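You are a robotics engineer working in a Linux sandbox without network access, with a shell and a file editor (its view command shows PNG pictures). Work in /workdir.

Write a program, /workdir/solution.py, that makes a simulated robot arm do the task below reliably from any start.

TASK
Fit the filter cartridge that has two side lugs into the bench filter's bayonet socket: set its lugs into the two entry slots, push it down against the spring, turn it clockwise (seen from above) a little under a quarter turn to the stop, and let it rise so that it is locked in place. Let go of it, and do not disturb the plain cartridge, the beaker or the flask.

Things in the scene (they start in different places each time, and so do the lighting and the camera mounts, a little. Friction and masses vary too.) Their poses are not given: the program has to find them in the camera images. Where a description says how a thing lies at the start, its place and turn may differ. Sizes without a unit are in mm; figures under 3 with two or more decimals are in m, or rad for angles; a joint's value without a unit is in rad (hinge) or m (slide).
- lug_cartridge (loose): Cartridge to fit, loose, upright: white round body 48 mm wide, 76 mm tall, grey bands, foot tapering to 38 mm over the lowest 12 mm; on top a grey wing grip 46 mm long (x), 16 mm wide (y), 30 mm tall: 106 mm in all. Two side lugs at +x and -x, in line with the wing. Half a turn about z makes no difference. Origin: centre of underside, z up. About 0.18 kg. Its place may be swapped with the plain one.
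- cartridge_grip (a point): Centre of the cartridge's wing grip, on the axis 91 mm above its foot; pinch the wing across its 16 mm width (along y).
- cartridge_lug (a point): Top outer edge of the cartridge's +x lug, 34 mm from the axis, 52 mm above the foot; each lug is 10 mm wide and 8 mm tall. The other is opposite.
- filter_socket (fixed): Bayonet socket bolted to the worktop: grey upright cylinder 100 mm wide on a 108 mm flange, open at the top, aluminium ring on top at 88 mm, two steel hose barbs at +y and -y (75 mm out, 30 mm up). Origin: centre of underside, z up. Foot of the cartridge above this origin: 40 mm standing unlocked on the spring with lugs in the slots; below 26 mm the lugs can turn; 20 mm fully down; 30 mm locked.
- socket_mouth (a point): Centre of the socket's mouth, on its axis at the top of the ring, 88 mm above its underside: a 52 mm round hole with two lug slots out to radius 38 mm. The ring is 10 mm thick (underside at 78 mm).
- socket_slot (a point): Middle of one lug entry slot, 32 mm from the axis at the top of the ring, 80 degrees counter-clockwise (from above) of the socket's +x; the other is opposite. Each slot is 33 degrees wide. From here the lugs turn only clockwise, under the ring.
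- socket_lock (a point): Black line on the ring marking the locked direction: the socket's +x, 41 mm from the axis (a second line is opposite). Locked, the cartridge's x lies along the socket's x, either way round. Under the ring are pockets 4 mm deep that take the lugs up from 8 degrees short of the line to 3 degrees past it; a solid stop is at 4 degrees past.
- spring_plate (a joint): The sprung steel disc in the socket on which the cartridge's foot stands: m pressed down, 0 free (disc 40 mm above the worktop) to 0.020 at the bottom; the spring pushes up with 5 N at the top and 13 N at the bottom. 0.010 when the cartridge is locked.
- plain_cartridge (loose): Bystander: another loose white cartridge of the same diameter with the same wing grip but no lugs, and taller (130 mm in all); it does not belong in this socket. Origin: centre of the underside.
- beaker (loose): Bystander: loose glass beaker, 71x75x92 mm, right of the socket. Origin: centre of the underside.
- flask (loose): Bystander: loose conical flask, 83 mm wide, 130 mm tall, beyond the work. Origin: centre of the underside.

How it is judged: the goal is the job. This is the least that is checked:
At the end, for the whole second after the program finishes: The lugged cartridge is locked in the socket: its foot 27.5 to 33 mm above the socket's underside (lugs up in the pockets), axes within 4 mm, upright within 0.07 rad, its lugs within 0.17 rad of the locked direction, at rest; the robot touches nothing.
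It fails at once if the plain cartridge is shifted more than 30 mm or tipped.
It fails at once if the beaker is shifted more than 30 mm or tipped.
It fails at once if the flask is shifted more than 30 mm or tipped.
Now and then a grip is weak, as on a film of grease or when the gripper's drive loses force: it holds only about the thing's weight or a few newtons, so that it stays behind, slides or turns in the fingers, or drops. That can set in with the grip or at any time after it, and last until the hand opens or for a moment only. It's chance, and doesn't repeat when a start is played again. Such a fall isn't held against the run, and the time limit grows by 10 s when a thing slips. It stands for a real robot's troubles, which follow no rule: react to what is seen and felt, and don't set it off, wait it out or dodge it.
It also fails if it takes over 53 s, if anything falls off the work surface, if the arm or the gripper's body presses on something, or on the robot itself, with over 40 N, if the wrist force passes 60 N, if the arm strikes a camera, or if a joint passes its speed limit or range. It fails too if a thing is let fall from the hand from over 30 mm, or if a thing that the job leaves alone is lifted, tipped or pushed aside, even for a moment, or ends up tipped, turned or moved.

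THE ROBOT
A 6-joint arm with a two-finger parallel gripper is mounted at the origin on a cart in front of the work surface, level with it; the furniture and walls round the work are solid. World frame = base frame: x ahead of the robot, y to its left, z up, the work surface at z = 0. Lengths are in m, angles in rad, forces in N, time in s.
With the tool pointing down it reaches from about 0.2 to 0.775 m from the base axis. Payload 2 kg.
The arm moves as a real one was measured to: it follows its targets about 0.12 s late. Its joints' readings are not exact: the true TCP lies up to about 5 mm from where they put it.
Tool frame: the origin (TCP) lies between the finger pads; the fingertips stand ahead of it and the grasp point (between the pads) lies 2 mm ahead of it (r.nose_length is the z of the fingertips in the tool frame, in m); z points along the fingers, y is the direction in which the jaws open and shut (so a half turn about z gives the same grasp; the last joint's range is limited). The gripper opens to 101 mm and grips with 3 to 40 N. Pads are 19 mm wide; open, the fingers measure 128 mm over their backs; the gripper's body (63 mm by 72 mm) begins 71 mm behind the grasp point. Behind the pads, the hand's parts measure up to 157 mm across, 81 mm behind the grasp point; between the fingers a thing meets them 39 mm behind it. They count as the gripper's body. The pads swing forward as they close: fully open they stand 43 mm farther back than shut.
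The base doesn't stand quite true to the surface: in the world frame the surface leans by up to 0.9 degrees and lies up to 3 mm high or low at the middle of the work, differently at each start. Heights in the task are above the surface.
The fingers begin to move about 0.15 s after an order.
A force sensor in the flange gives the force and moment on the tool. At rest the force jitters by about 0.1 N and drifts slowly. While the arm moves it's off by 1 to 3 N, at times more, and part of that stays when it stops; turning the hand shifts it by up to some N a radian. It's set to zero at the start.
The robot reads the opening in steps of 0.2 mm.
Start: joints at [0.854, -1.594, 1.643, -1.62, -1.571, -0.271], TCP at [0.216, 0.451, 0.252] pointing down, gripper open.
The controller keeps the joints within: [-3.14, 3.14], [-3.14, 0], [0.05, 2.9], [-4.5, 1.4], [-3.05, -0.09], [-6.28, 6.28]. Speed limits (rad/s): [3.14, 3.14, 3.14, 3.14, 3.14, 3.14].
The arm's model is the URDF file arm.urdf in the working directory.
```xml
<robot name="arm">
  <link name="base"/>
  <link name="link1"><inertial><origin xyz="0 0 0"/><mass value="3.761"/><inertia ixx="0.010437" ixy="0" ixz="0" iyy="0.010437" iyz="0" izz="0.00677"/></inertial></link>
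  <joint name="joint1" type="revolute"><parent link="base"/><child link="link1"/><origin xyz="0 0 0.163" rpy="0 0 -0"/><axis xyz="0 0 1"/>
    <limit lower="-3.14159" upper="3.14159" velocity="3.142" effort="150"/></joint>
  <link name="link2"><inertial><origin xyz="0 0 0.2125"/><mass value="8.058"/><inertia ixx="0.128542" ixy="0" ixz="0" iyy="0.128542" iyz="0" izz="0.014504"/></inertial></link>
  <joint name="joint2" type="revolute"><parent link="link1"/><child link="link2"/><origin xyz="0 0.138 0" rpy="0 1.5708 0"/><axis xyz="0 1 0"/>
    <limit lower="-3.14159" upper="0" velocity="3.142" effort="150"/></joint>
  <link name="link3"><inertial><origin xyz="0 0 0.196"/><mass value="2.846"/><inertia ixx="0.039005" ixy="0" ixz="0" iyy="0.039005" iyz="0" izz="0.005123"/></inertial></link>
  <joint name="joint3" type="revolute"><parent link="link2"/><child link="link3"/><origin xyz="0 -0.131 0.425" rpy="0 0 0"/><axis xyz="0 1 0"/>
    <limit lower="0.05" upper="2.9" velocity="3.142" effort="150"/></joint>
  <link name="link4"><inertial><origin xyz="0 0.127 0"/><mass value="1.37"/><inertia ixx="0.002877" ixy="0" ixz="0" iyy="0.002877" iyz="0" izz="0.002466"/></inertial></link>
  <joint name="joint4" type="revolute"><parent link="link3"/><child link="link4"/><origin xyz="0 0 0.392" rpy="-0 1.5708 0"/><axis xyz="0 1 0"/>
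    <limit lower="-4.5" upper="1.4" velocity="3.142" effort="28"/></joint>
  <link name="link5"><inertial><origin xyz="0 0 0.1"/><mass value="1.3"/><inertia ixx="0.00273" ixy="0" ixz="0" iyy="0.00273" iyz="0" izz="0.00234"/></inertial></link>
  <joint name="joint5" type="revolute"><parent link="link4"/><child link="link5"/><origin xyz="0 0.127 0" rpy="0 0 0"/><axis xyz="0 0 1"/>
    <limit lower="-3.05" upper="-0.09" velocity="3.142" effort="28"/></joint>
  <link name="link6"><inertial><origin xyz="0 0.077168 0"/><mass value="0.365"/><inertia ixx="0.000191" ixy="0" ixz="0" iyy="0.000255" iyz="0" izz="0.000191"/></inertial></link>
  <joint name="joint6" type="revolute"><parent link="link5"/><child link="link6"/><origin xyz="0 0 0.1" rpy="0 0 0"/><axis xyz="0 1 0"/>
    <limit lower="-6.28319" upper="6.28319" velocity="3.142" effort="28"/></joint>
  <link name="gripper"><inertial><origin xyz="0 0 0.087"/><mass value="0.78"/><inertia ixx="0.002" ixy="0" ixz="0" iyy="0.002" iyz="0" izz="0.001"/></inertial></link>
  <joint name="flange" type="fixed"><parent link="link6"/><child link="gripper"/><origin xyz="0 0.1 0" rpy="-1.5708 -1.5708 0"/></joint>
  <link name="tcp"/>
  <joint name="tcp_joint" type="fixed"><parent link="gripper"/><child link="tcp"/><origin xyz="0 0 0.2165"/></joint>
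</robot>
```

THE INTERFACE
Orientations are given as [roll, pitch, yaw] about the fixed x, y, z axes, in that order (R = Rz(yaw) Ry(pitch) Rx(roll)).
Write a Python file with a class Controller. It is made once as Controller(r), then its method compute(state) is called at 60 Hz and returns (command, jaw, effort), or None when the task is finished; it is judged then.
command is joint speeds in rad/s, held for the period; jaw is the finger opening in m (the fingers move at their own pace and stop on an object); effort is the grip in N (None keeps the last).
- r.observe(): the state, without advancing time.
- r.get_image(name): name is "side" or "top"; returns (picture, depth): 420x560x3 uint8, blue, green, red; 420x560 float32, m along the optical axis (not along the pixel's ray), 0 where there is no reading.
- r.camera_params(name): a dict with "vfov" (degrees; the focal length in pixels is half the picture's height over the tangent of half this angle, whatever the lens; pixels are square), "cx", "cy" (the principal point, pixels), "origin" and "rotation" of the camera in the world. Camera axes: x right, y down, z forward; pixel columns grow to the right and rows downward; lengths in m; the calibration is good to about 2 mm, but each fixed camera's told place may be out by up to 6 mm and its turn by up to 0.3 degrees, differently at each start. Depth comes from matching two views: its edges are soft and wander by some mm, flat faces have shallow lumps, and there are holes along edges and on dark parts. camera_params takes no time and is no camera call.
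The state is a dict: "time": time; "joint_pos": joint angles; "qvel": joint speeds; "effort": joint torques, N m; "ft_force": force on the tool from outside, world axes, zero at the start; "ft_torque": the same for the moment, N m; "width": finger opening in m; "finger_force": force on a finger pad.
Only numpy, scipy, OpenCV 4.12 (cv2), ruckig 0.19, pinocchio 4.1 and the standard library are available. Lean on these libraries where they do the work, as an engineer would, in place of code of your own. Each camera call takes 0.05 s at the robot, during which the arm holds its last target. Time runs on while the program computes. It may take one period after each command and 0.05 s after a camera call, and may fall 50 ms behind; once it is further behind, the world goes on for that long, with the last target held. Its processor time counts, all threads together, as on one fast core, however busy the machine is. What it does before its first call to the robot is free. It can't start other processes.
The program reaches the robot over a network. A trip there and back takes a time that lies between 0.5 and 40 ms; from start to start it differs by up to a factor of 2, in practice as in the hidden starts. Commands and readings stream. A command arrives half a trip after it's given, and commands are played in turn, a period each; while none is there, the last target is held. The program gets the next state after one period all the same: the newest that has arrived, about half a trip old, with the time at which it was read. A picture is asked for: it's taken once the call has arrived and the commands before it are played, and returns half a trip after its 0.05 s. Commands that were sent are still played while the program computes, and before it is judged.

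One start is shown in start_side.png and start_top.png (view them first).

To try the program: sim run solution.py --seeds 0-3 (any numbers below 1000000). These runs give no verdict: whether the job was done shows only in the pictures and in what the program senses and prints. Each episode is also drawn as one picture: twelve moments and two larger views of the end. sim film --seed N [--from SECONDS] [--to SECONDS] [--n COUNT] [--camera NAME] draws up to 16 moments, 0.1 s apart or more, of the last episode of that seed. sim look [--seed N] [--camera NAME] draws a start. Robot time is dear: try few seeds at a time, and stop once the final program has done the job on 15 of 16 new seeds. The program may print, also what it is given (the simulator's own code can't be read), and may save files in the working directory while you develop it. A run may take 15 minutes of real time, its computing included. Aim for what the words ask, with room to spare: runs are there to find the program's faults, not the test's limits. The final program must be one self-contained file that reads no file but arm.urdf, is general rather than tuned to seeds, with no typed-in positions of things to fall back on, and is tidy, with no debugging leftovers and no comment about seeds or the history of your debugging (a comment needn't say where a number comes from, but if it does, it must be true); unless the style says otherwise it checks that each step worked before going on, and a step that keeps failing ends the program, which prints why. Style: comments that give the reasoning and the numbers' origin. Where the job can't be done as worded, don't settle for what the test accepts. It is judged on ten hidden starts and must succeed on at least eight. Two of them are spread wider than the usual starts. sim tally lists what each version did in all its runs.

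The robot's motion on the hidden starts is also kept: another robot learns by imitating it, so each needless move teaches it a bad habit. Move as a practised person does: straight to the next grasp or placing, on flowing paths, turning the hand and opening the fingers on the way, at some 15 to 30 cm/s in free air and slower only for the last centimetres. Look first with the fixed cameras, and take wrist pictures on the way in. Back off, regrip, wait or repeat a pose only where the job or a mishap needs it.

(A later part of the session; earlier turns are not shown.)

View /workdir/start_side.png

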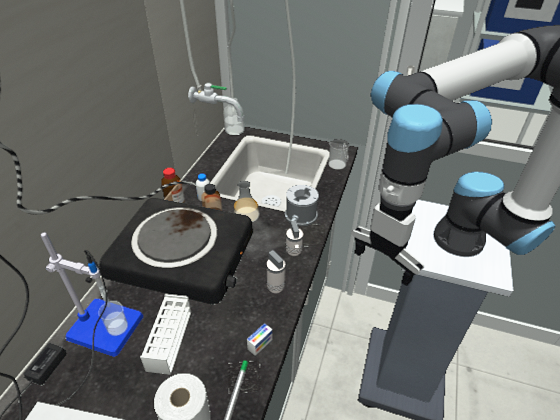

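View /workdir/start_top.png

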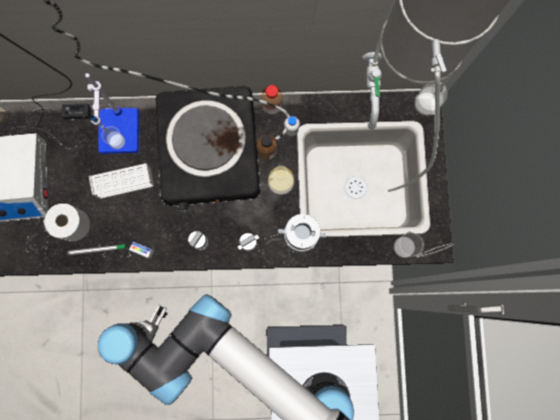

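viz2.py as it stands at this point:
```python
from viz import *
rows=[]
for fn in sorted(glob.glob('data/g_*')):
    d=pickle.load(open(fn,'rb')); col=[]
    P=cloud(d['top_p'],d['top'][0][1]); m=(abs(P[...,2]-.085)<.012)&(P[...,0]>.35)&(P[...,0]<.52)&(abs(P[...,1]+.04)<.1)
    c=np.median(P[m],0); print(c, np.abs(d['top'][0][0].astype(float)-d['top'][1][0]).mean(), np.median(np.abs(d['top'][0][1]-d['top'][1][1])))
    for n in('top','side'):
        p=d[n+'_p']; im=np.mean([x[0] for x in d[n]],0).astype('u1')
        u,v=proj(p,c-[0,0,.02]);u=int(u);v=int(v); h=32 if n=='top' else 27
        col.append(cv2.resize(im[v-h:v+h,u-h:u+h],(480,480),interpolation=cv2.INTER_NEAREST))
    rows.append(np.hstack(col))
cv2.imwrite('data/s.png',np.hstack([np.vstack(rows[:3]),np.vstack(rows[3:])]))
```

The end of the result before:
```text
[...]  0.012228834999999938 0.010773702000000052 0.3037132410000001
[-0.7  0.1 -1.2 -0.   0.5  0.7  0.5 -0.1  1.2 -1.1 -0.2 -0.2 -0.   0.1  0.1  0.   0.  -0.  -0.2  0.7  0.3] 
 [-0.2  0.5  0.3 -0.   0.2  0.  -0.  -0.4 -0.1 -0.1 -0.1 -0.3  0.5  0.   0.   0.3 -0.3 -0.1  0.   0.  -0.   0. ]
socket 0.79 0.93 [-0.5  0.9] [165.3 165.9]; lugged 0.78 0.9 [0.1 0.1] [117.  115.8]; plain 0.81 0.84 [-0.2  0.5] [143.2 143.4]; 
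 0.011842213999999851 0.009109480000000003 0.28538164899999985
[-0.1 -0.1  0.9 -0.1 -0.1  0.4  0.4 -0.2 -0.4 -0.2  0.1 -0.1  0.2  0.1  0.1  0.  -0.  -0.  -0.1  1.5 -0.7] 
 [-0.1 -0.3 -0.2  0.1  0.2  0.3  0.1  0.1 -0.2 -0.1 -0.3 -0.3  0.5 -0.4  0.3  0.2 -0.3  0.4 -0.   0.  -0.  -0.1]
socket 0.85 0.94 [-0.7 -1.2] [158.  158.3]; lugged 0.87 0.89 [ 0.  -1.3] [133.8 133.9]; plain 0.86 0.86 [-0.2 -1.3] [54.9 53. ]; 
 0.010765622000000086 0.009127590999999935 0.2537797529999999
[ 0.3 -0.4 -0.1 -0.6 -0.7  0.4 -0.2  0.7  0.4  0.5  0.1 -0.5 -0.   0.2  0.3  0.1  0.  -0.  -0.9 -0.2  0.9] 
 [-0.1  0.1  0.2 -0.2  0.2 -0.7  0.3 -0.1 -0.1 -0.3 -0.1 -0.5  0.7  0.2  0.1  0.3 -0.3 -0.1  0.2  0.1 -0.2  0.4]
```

```bash
cd /workdir; cat > part2.py <<'E'


# ---------------------------------------------------------------------------------------- motion

def stroke(delta, speed):
    """Per-tick steps of one straight, jerk-limited move of (x, y, z, yaw)."""
    length = max(np.linalg.norm(delta[:3]), abs(delta[3]) * 0.15, 1e-6)   # a radian counts as 15 cm
    request, trajectory = ruckig.InputParameter(1), ruckig.Trajectory(1)
    request.target_position = [length]
    request.max_velocity, request.max_acceleration, request.max_jerk = [speed], [0.7], [5.0]
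    ruckig.Ruckig(1).calculate(request, trajectory)
    times = np.linspace(0, trajectory.duration, int(trajectory.duration / DT) + 2)
    return np.diff([trajectory.at_time(t)[0][0] for t in times])[:, None] * delta / length


def path(poses, speeds, roundings):
    """Poses, tick by tick, along strokes that overlap so that each corner is cut within its rounding."""
    steps = stroke(poses[1] - poses[0], speeds[0])
    last = steps
    for start, end, speed, rounding in zip(poses[1:], poses[2:], speeds[1:], roundings):
        new = stroke(end - start, speed)
        n = min(np.searchsorted(np.linalg.norm(s[:, :3], axis=1).cumsum(), rounding).clip(0, len(s) // 2)
                for s in (last[::-1], new))
        steps = np.vstack([steps[:len(steps) - n], steps[len(steps) - n:] + new[:n], new[n:]])
        last = new
    return poses[0] + steps.cumsum(0)


def raised(pose, height):
    return pose + [0.0, 0.0, height, 0.0]


class Mishap(Exception):
    """A step didn't work."""


class Controller:
    """Each step is a generator that yields once per tick; `pose` is the TCP's target (x, y, z, yaw)."""

    def __init__(self, r):
        self.r, self.arm = r, Arm()
        self.state = r.observe()
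        self.cell = Cell(self.arm, {view: Camera.from_params(r.camera_params(view)) for view in ("top", "side")})
        self.q = np.array(self.state["joint_pos"])
        self.lean = np.eye(3)
        self.pose = self.pose_of(self.q)
        self.jaw, self.effort = self.state["width"], 40.0
        self.wrench, self.tare = np.zeros(6), np.zeros(6)
        self.steps = self.job()

    def compute(self, state):
        self.state = state
        self.wrench += 0.5 * (np.r_[state["ft_force"], state["ft_torque"]] - self.wrench)
        try:
            next(self.steps)
        except StopIteration:
            return None
        self.lean = pin.exp3(0.05 * pin.log3(self.cell.lean() @ self.lean.T)) @ self.lean
        speed = (self.arm.solve(self.target(self.pose, self.lean), self.q) - self.q) / DT
        speed *= min(1.0, 2.5 / max(np.abs(speed).max(), 1e-9))
        self.q = self.q + speed * DT
        return speed, self.jaw, self.effort

    @staticmethod
    def target(pose, lean):
        return pin.SE3(lean @ rot_z(pose[3]) @ np.diag([1.0, -1.0, -1.0]), pose[:3].copy())

    def pose_of(self, q):
        tcp = self.arm.tcp(q)
        return np.r_[tcp.translation, np.arctan2(tcp.rotation[1, 0], tcp.rotation[0, 0])]

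    def aim(self, in_hand, point, yaw):
        pose, q = np.r_[point, yaw], self.q
        for _ in range(3):
            q = self.arm.solve(self.target(pose, self.cell.lean()), q, 4)
            true = self.cell.tcp(q)
            pose[:3] += point - true.act(in_hand)
            pose[3] += wrap_half(yaw - np.arctan2(true.rotation[1, 0], true.rotation[0, 0]))
        return pose

    def follow(self, poses):
        for pose in poses:
            self.pose = pose.copy()
            yield

    def pause(self, seconds):
        for _ in range(round(seconds / DT)):
            yield

    def survey(self):
        cell, q = self.cell, self.state["joint_pos"]
        shots = {view: self.r.get_image(view) for view in ("top", "side")}
        for view, (picture, depth) in shots.items():
            cell.saw_bench(view, depth)
            cell.saw_cap(view, picture, q)
        cell.solve()
        self.empty_side = shots["side"][0]
        camera = cell.camera("top")
        points = camera.cloud(shots["top"][1])
        points[..., 2] = cell.height(points)
        self.yaw = {}
        for thing,profile,parts,anchor in(('socket',SOCKET_PROFILE,socket_parts,RING),('lugged',LUGGED_PROFILE,cartridge_parts,SHOULDER),('plain',PLAIN_PROFILE,plain_parts,PLAIN_SHOULDER)):
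            f=find_round(camera,points,profile,1); p=cell.above(camera.at_height(f[0],anchor))
            m=Match(cell,'top',shots['top'][0],parts,p,anchor).search(np.arange(0,180,12)*DEG).refine()
            cell.value[thing]=camera.at_height(m.pixel,p[2]+anchor)[:2]
            m2=Match(cell,'side',shots['side'][0],parts,cell.place(thing),anchor).search([m.yaw]).refine()
            cell.saw('top',partial(cell.place,thing,anchor),m.pixel,.25);cell.saw('side',partial(cell.place,thing,anchor),m2.pixel,.3)
            self.yaw[thing]=(m.yaw+m2.yaw)/2
        cell.solve()

    def job(self):
        cell=self.cell
        self.survey()
        yaw=self.pose[3]+wrap_half(self.yaw['lugged']-self.pose[3])
        g=self.aim(np.array([0,0,.016]),cell.place('lugged',SHOULDER+.004),yaw)
        self.jaw=.04
        yield from self.follow(path([self.pose,raised(g,.07),g],[.27,.15],[.04]))
        self.jaw=.0
        yield from self.pause(.25)
        qg=self.state['joint_pos']
        for v in('top','side'): cell.saw_cap(v,self.r.get_image(v)[0],qg)
        cell.solve()
        yield from self.pause(.5)
        def foot():
            return cell.tcp(qg).actInv(cell.place('lugged',SHOULDER+.015))*[1,0,1]+[0,0,SHOULDER+.015]+cell.value['slide']
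        print('inhand',cell.tcp(qg).actInv(cell.place('lugged',SHOULDER+.015))/MM,self.state['width'],self.state['finger_force'])
        yaw=yaw+wrap_half(self.yaw['socket']+SLOT_ANGLE-yaw)
        h=self.aim(foot(),cell.place('socket',.1),yaw)
        yield from self.follow(path([self.pose,raised(self.pose,.165),raised(h,.065),h],[.27,.27,.2],[.025,.04]))
        yield from self.pause(.25)
        pic=self.r.get_image('side')[0]; qh=self.r.observe()['joint_pos']
        m=Match(cell,'side',pic,partial(cartridge_parts,held=True),cell.tcp(qh).act(foot()),SHOULDER,self.empty_side).search([yaw]).refine(turn=False)
        self.m=m
        cell.saw('side',lambda:cell.tcp(qh).act(foot()-SHOULDER*UP),m.pixel,.2); cell.solve()
        h2=self.aim(foot(),cell.place('socket',.1),yaw)
        print('held',m.score,m.shift,(h2-h)/MM)
        self.h=h2
        yield from self.probe(h2)
E
cat > probe_tail.py <<'E'

import pickle,time
np.set_printoptions(linewidth=200,precision=2,suppress=True)
class Rec:
    def __init__(s,r): s.r=r; s.shots=[]
    def __getattr__(s,k): return getattr(s.r,k)
    def get_image(s,n):
        x=s.r.get_image(n); s.shots.append((n,x,s.r.observe())); return x
Base=Controller
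class Controller(Base):
    def __init__(s,r):
        s.log=[]; s.tag=''; Base.__init__(s,Rec(r))
    def compute(s,st):
        o=Base.compute(s,st)
        s.log.append(np.r_[st['time'],s.pose,s.pose_of(st['joint_pos']),st['ft_force'],st['ft_torque'],st['width'],st['finger_force']])
        if o is None: pickle.dump(dict(log=np.array(s.log),shots=s.r.shots,cams={n:s.r.camera_params(n) for n in('top','side')},h=s.h,patch=s.m.patch,drawn=s.m.drawn),open('/workdir/data/p_%d.pkl'%time.time_ns(),'wb'))
        return o
    def guard(s,v,dist,ax,lim,comply=0):
        v=np.array(v,float); n=int(dist/np.linalg.norm(v)/DT)
        for i in range(n):
            f=s.wrench-s.tare
            if abs(f[ax])>lim: break
            s.pose=s.pose+v*DT; s.pose[:2]+=comply*dead_band(f[:2],3)*DT
            yield
        print('guard',v,'meas',(s.pose_of(s.state['joint_pos'])-s.h)*[1e3,1e3,1e3,1/DEG]+[0,0,100,0],s.wrench-s.tare)
    def probe(s,h):
        s.tare=s.wrench.copy()
        yield from s.follow(path([s.pose,h],[.05],[]))
        yield from s.guard([0,0,-.02,0],.04,2,10,.0004)
        yield from s.pause(.3)
        c=s.pose.copy()
        for ax in(0,1):
            e=[]
            for sg in(1,-1):
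                v=np.zeros(4);v[ax]=.003*sg
                yield from s.guard(v,.007,ax,5); e.append(s.pose[ax])
                yield from s.pause(.3)
                yield from s.follow(path([s.pose,c],[.03],[])); yield from s.pause(.3)
            c[ax]=np.mean(e); yield from s.follow(path([s.pose,c],[.03],[]))
        print('centre',(c-h)/MM)
        yield from s.guard([0,0,-.008,0],.048,2,18,.0004)
        yield from s.pause(.4)
        yield from s.follow(path([s.pose,raised(s.pose,.004)],[.03],[]))
        yield from s.guard([0,0,0,-.6],74*DEG,5,.6,.0004)
        yield from s.guard([0,0,0,-.1],18*DEG,5,.5,.0004)
        yield from s.pause(.4)
        yield from s.guard([0,0,0,.2],7*DEG,5,5,.0004)
        yield from s.guard([0,0,.008,0],.009,2,25,.0004)
        yield from s.pause(.3)
        s.jaw=.04
        yield from s.pause(.6)
        yield from s.follow(path([s.pose,raised(s.pose,.08)],[.2],[]))
        yield from s.pause(.2)
        s.r.get_image('side')
E
cat part1.py part2.py probe_tail.py > probe.py; sim run probe.py --seeds 0-2; ls pics
```

```text
seed 0: ran (40.76 s, 0.37 s of it while the program computed)
  peaks (forces smoothed over 0.04 s; joint_speed as a share of its limit): {'wrist_N': 13.1, 'joint_speed': 0.31}
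  printed:
    inhand [-0.89  0.94  3.95] 0.015996 9.463042729039444
    held 0.531725287437439 [-1.93 -0.1 ] [-5.22 -0.39  0.01 -2.45]
    guard [ 0.    0.   -0.02  0.  ] meas [ 0.    0.01 62.57  0.  ] [ 0.13 -0.75  0.18 -0.01  0.    0.01]
    guard [0. 0. 0. 0.] meas [ 6.61  0.01 60.    0.  ] [-0.22 -0.33 -0.48  0.    0.   -0.  ]
    guard [-0.  0.  0.  0.] meas [-6.61  0.   60.   -0.  ] [ 0.33 -0.78 -0.14 -0.02 -0.01 -0.  ]
    guard [0. 0. 0. 0.] meas [ 0.    6.62 60.   -0.  ] [ 0.07 -0.66 -0.51 -0.02 -0.01  0.  ]
    guard [ 0. -0.  0.  0.] meas [-0.   -6.61 60.   -0.  ] [-0.07  0.4  -0.19  0.02 -0.01  0.  ]
    centre [  0.   0. -40.   0.]
    guard [ 0.    0.   -0.01  0.  ] meas [ 0.   -0.   13.03 -0.  ] [ 0.02 -0.25  0.46 -0.01 -0.01 -0.  ]
    guard [ 0.   0.   0.  -0.6] meas [  0.69  -0.73  16.   -69.5 ] [ 4.38 -6.49 -0.27 -0.22 -0.15 -0.07]
    guard [ 0.   0.   0.  -0.1] meas [  4.21  -7.33  16.   -91.13] [ 3.48 -9.05 -0.28 -0.31 -0.13 -0.09]
    guard [0.  0.  0.  0.2] meas [  4.84  -8.84  16.   -86.46] [ 3.95 -8.49 -0.41 -0.28 -0.14 -0.08]
    guard [0.   0.   0.01 0.  ] meas [  6.08 -11.4   23.9  -84.99] [ 4.32 -8.62 -0.54 -0.3  -0.15 -0.09]
seed 1: ran (34.19 s, 0.36 s of it while the program computed)
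  peaks (forces smoothed over 0.04 s; joint_speed as a share of its limit): {'wrist_N': 30.35, 'joint_speed': 0.55}
  printed:
    inhand [-0.84 -0.77  4.54] 0.015066 35.35264849662781
    held 0.8095363974571228 [0.02 0.41] [ 0.42 -1.33  0.39  0.48]
    guard [ 0.    0.   -0.02  0.  ] meas [  -0.07    0.03   62.63 -360.  ] [ 0.27 -0.17  0.59 -0.    0.    0.  ]
    guard [0. 0. 0. 0.] meas [   2.88    0.01   59.67 -360.  ] [-5.21 -0.47  1.66 -0.07  1.99  0.02]
    guard [-0.  0.  0.  0.] meas [  -2.48   -0.01   60.15 -360.  ] [ 5.24 -0.41 -0.87 -0.06 -1.94 -0.03]
    guard [0. 0. 0. 0.] meas [   0.26    2.29   60.09 -360.02] [-0.16 -5.47  0.68 -1.86  0.06  0.  ]
    guard [ 0. -0.  0.  0.] meas [   0.21   -3.2    59.83 -359.98] [-0.61  5.11  1.45  1.94  0.09 -0.04]
    centre [  0.27  -0.48 -40.     0.  ]
    guard [ 0.    0.   -0.01  0.  ] meas [   0.7    -0.67   19.19 -360.  ] [-3.24  0.98 18.18  0.48  1.35  0.  ]
    guard [ 0.   0.   0.  -0.6] meas [  0.62   0.16  21.77 -69.19] [ 2.32  4.16 10.96  1.71  0.94  0.09]
    guard [ 0.   0.   0.  -0.1] meas [  1.11   0.92  21.73 -85.5 ] [ 1.78  1.66 11.42  1.31  1.39  0.52]
    guard [0.  0.  0.  0.2] meas [  1.     0.81  21.69 -81.01] [ 0.89  1.32 11.37  1.06  1.68 -0.  ]
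    guard [0.   0.   0.01 0.  ] meas [  0.99   0.85  29.34 -79.44] [2.9  0.72 5.05 0.89 0.94 0.03]
seed 2: ran (34.18 s, 0.37 s of it while the program computed)
  peaks (forces smoothed over 0.04 s; joint_speed as a share of its limit): {'wrist_N': 33.23, 'joint_speed': 0.45}
  printed:
    inhand [-1.02 -1.82  5.3 ] 0.014879999999999999 35.05046188831329
    held 0.8801096677780151 [0.19 0.64] [ 0.73 -0.82  0.87  0.59]
    guard [ 0.    0.   -0.02  0.  ] meas [ 0.08 -0.05 62.55 -0.  ] [ 0.75 -0.42  0.5  -0.18 -0.45 -0.  ]
    guard [0. 0. 0. 0.] meas [ 4.53 -0.03 59.66 -0.  ] [-5.04 -0.82  1.63 -0.23  1.85  0.02]
    guard [-0.  0.  0.  0.] meas [-0.79 -0.07 60.18 -0.  ] [ 5.2  -0.51 -0.97 -0.21 -1.97 -0.05]
    guard [0. 0. 0. 0.] meas [ 1.95  2.35 60.09 -0.02] [-0.1  -5.11  0.88 -1.91 -0.03 -0.  ]
    guard [ 0. -0.  0.  0.] meas [ 1.85 -3.31 59.83  0.02] [-0.31  5.09  1.11  1.84  0.05 -0.04]
    centre [  1.92  -0.48 -40.     0.  ]
    guard [ 0.    0.   -0.01  0.  ] meas [ 2.16 -0.42 18.63  0.01] [-4.88  2.72 19.5   0.97  1.6   0.  ]
    guard [ 0.   0.   0.  -0.6] meas [  2.29  -1.2   21.7  -69.51] [-2.36 -4.6  10.66 -1.47  0.19  0.06]
    guard [ 0.   0.   0.  -0.1] meas [  1.09  -2.82  21.66 -85.39] [-3.81 -5.62 11.77 -1.75  0.72  0.53]
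    guard [0.  0.  0.  0.2] meas [  1.03  -2.75  21.67 -80.74] [-1.97 -0.88 11.1  -0.29 -0.18 -0.06]
    guard [0.   0.   0.01 0.  ] meas [  0.76  -2.67  28.9  -79.27] [ 4.75 -3.67 -8.26 -1.19 -2.31 -0.08]
seed 0 drawn, picture: /workdir/pics/film_9_0.png
seed 1 drawn, picture: /workdir/pics/film_9_1.png
seed 2 drawn, picture: /workdir/pics/film_9_2.png
3 run
film_9_0.png
film_9_1.png
film_9_2.png
```

View /workdir/pics/film_9_0.png

```bash
cd /workdir; python3 -c "import matplotlib; print(matplotlib.__version__)"; cat > plot.py <<'E'
import numpy as np,cv2,pickle,sys,glob
def plot(L,t0,t1,W=1800):
    L=L[(L[:,0]>=t0)&(L[:,0]<=t1)]; t=L[:,0]; out=[]
    for name,Y in (('xy-mean mm',(L[:,5:7]-L[-1,5:7])*1e3),('z mm',L[:,[3,7]]*1e3),('yaw',np.c_[L[:,4],np.unwrap(L[:,8])]*57.3),('F',L[:,9:12]),('Txy',L[:,12:14]),('Tz',L[:,14:15]),('w mm/fingerF',L[:,15:17]*[1e3,1])):
        im=np.full((200,W,3),255,'u1'); lo,hi=Y.min(),Y.max()+1e-9
        for k in np.arange(np.ceil(t0),t1): x=int((k-t0)/(t1-t0)*W); cv2.line(im,(x,0),(x,200),(220,)*3); cv2.putText(im,'%d'%k,(x,195),0,.4,(0,0,0))
        y0=int(190-(0-lo)/(hi-lo)*180); cv2.line(im,(0,y0),(W,y0),(200,)*3)
        for y,c in zip(Y.T,((0,0,255),(0,160,0),(255,0,0))): cv2.polylines(im,[np.c_[(t-t0)/(t1-t0)*W,190-(y-lo)/(hi-lo)*180].astype('i4')],0,c)
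        cv2.putText(im,'%s %.2f..%.2f'%(name,lo,hi),(5,15),0,.55,(0,0,0)); cv2.line(im,(0,199),(W,199),(0,0,0)); out.append(im)
    return np.vstack(out)
if __name__=='__main__':
    d=pickle.load(open(sys.argv[1],'rb')); L=d['log']
    cv2.imwrite(sys.argv[4] if len(sys.argv)>4 else 'data/s.png',plot(L,float(sys.argv[2]),min(float(sys.argv[3]),L[-1,0])))
E
ls data/p_*; f=($(ls data/p_*)); python3 plot.py ${f[2]} 0 9 data/a.png;python3 plot.py ${f[0]} 0 9 data/b.png; python3 plot.py ${f[0]} 17 34 data/c.png
```

View /workdir/data/a.png

View /workdir/data/b.png

View /workdir/data/c.png

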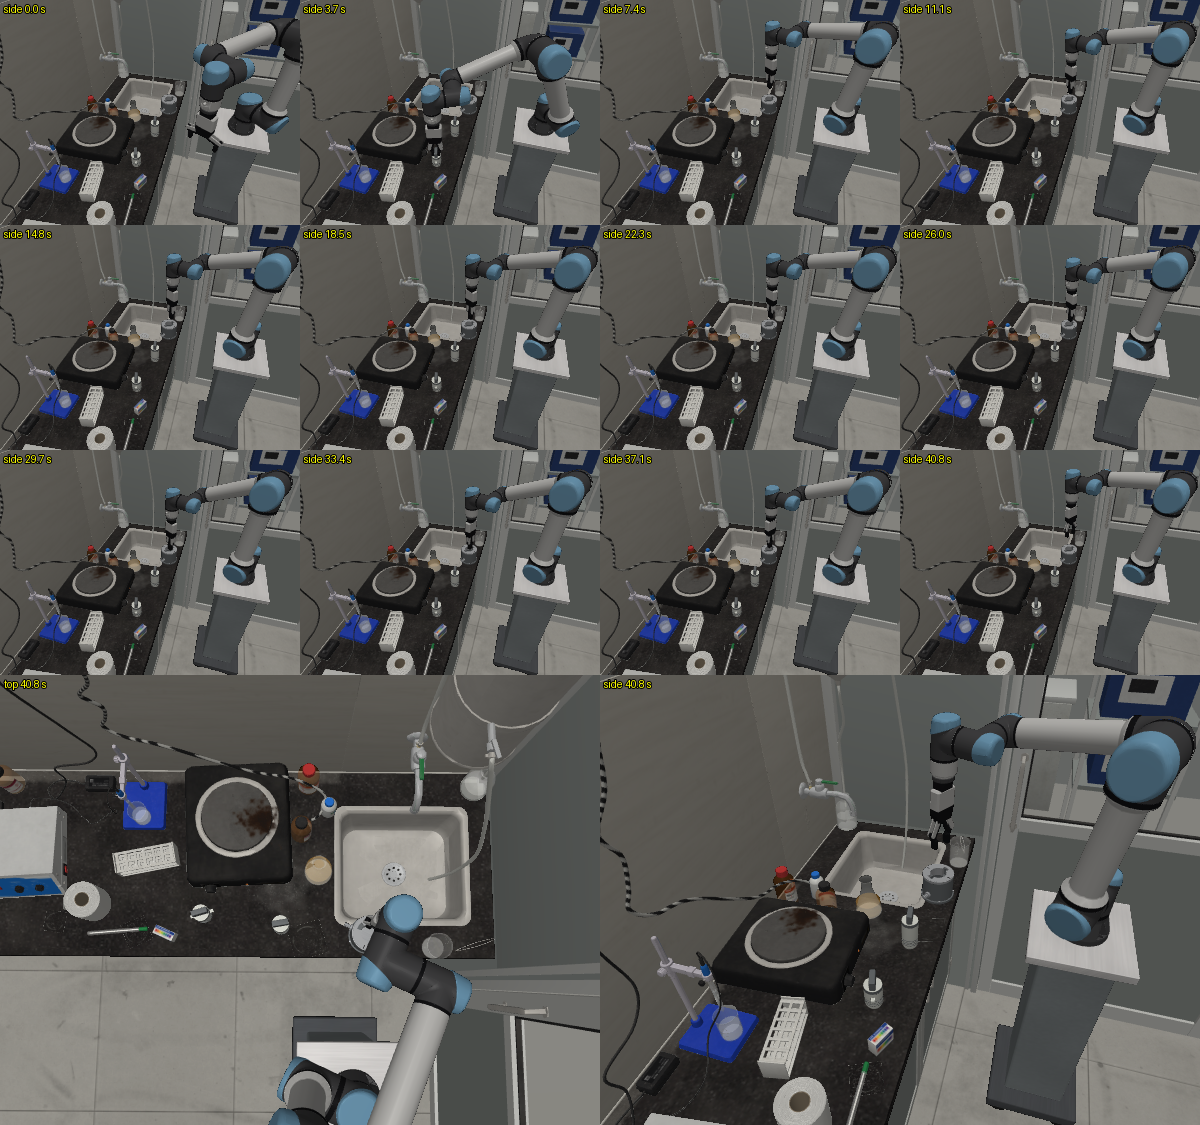

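```text
data/p_1799221527902447812.pkl
data/p_1799221528317811891.pkl
data/p_1799221534437278170.pkl
Traceback (most recent call last):
  File "<string>", line 1, in <module>
    import matplotlib; print(matplotlib.__version__)
    ^^^^^^^^^^^^^^^^^
ModuleNotFoundError: No module named 'matplotlib'
```

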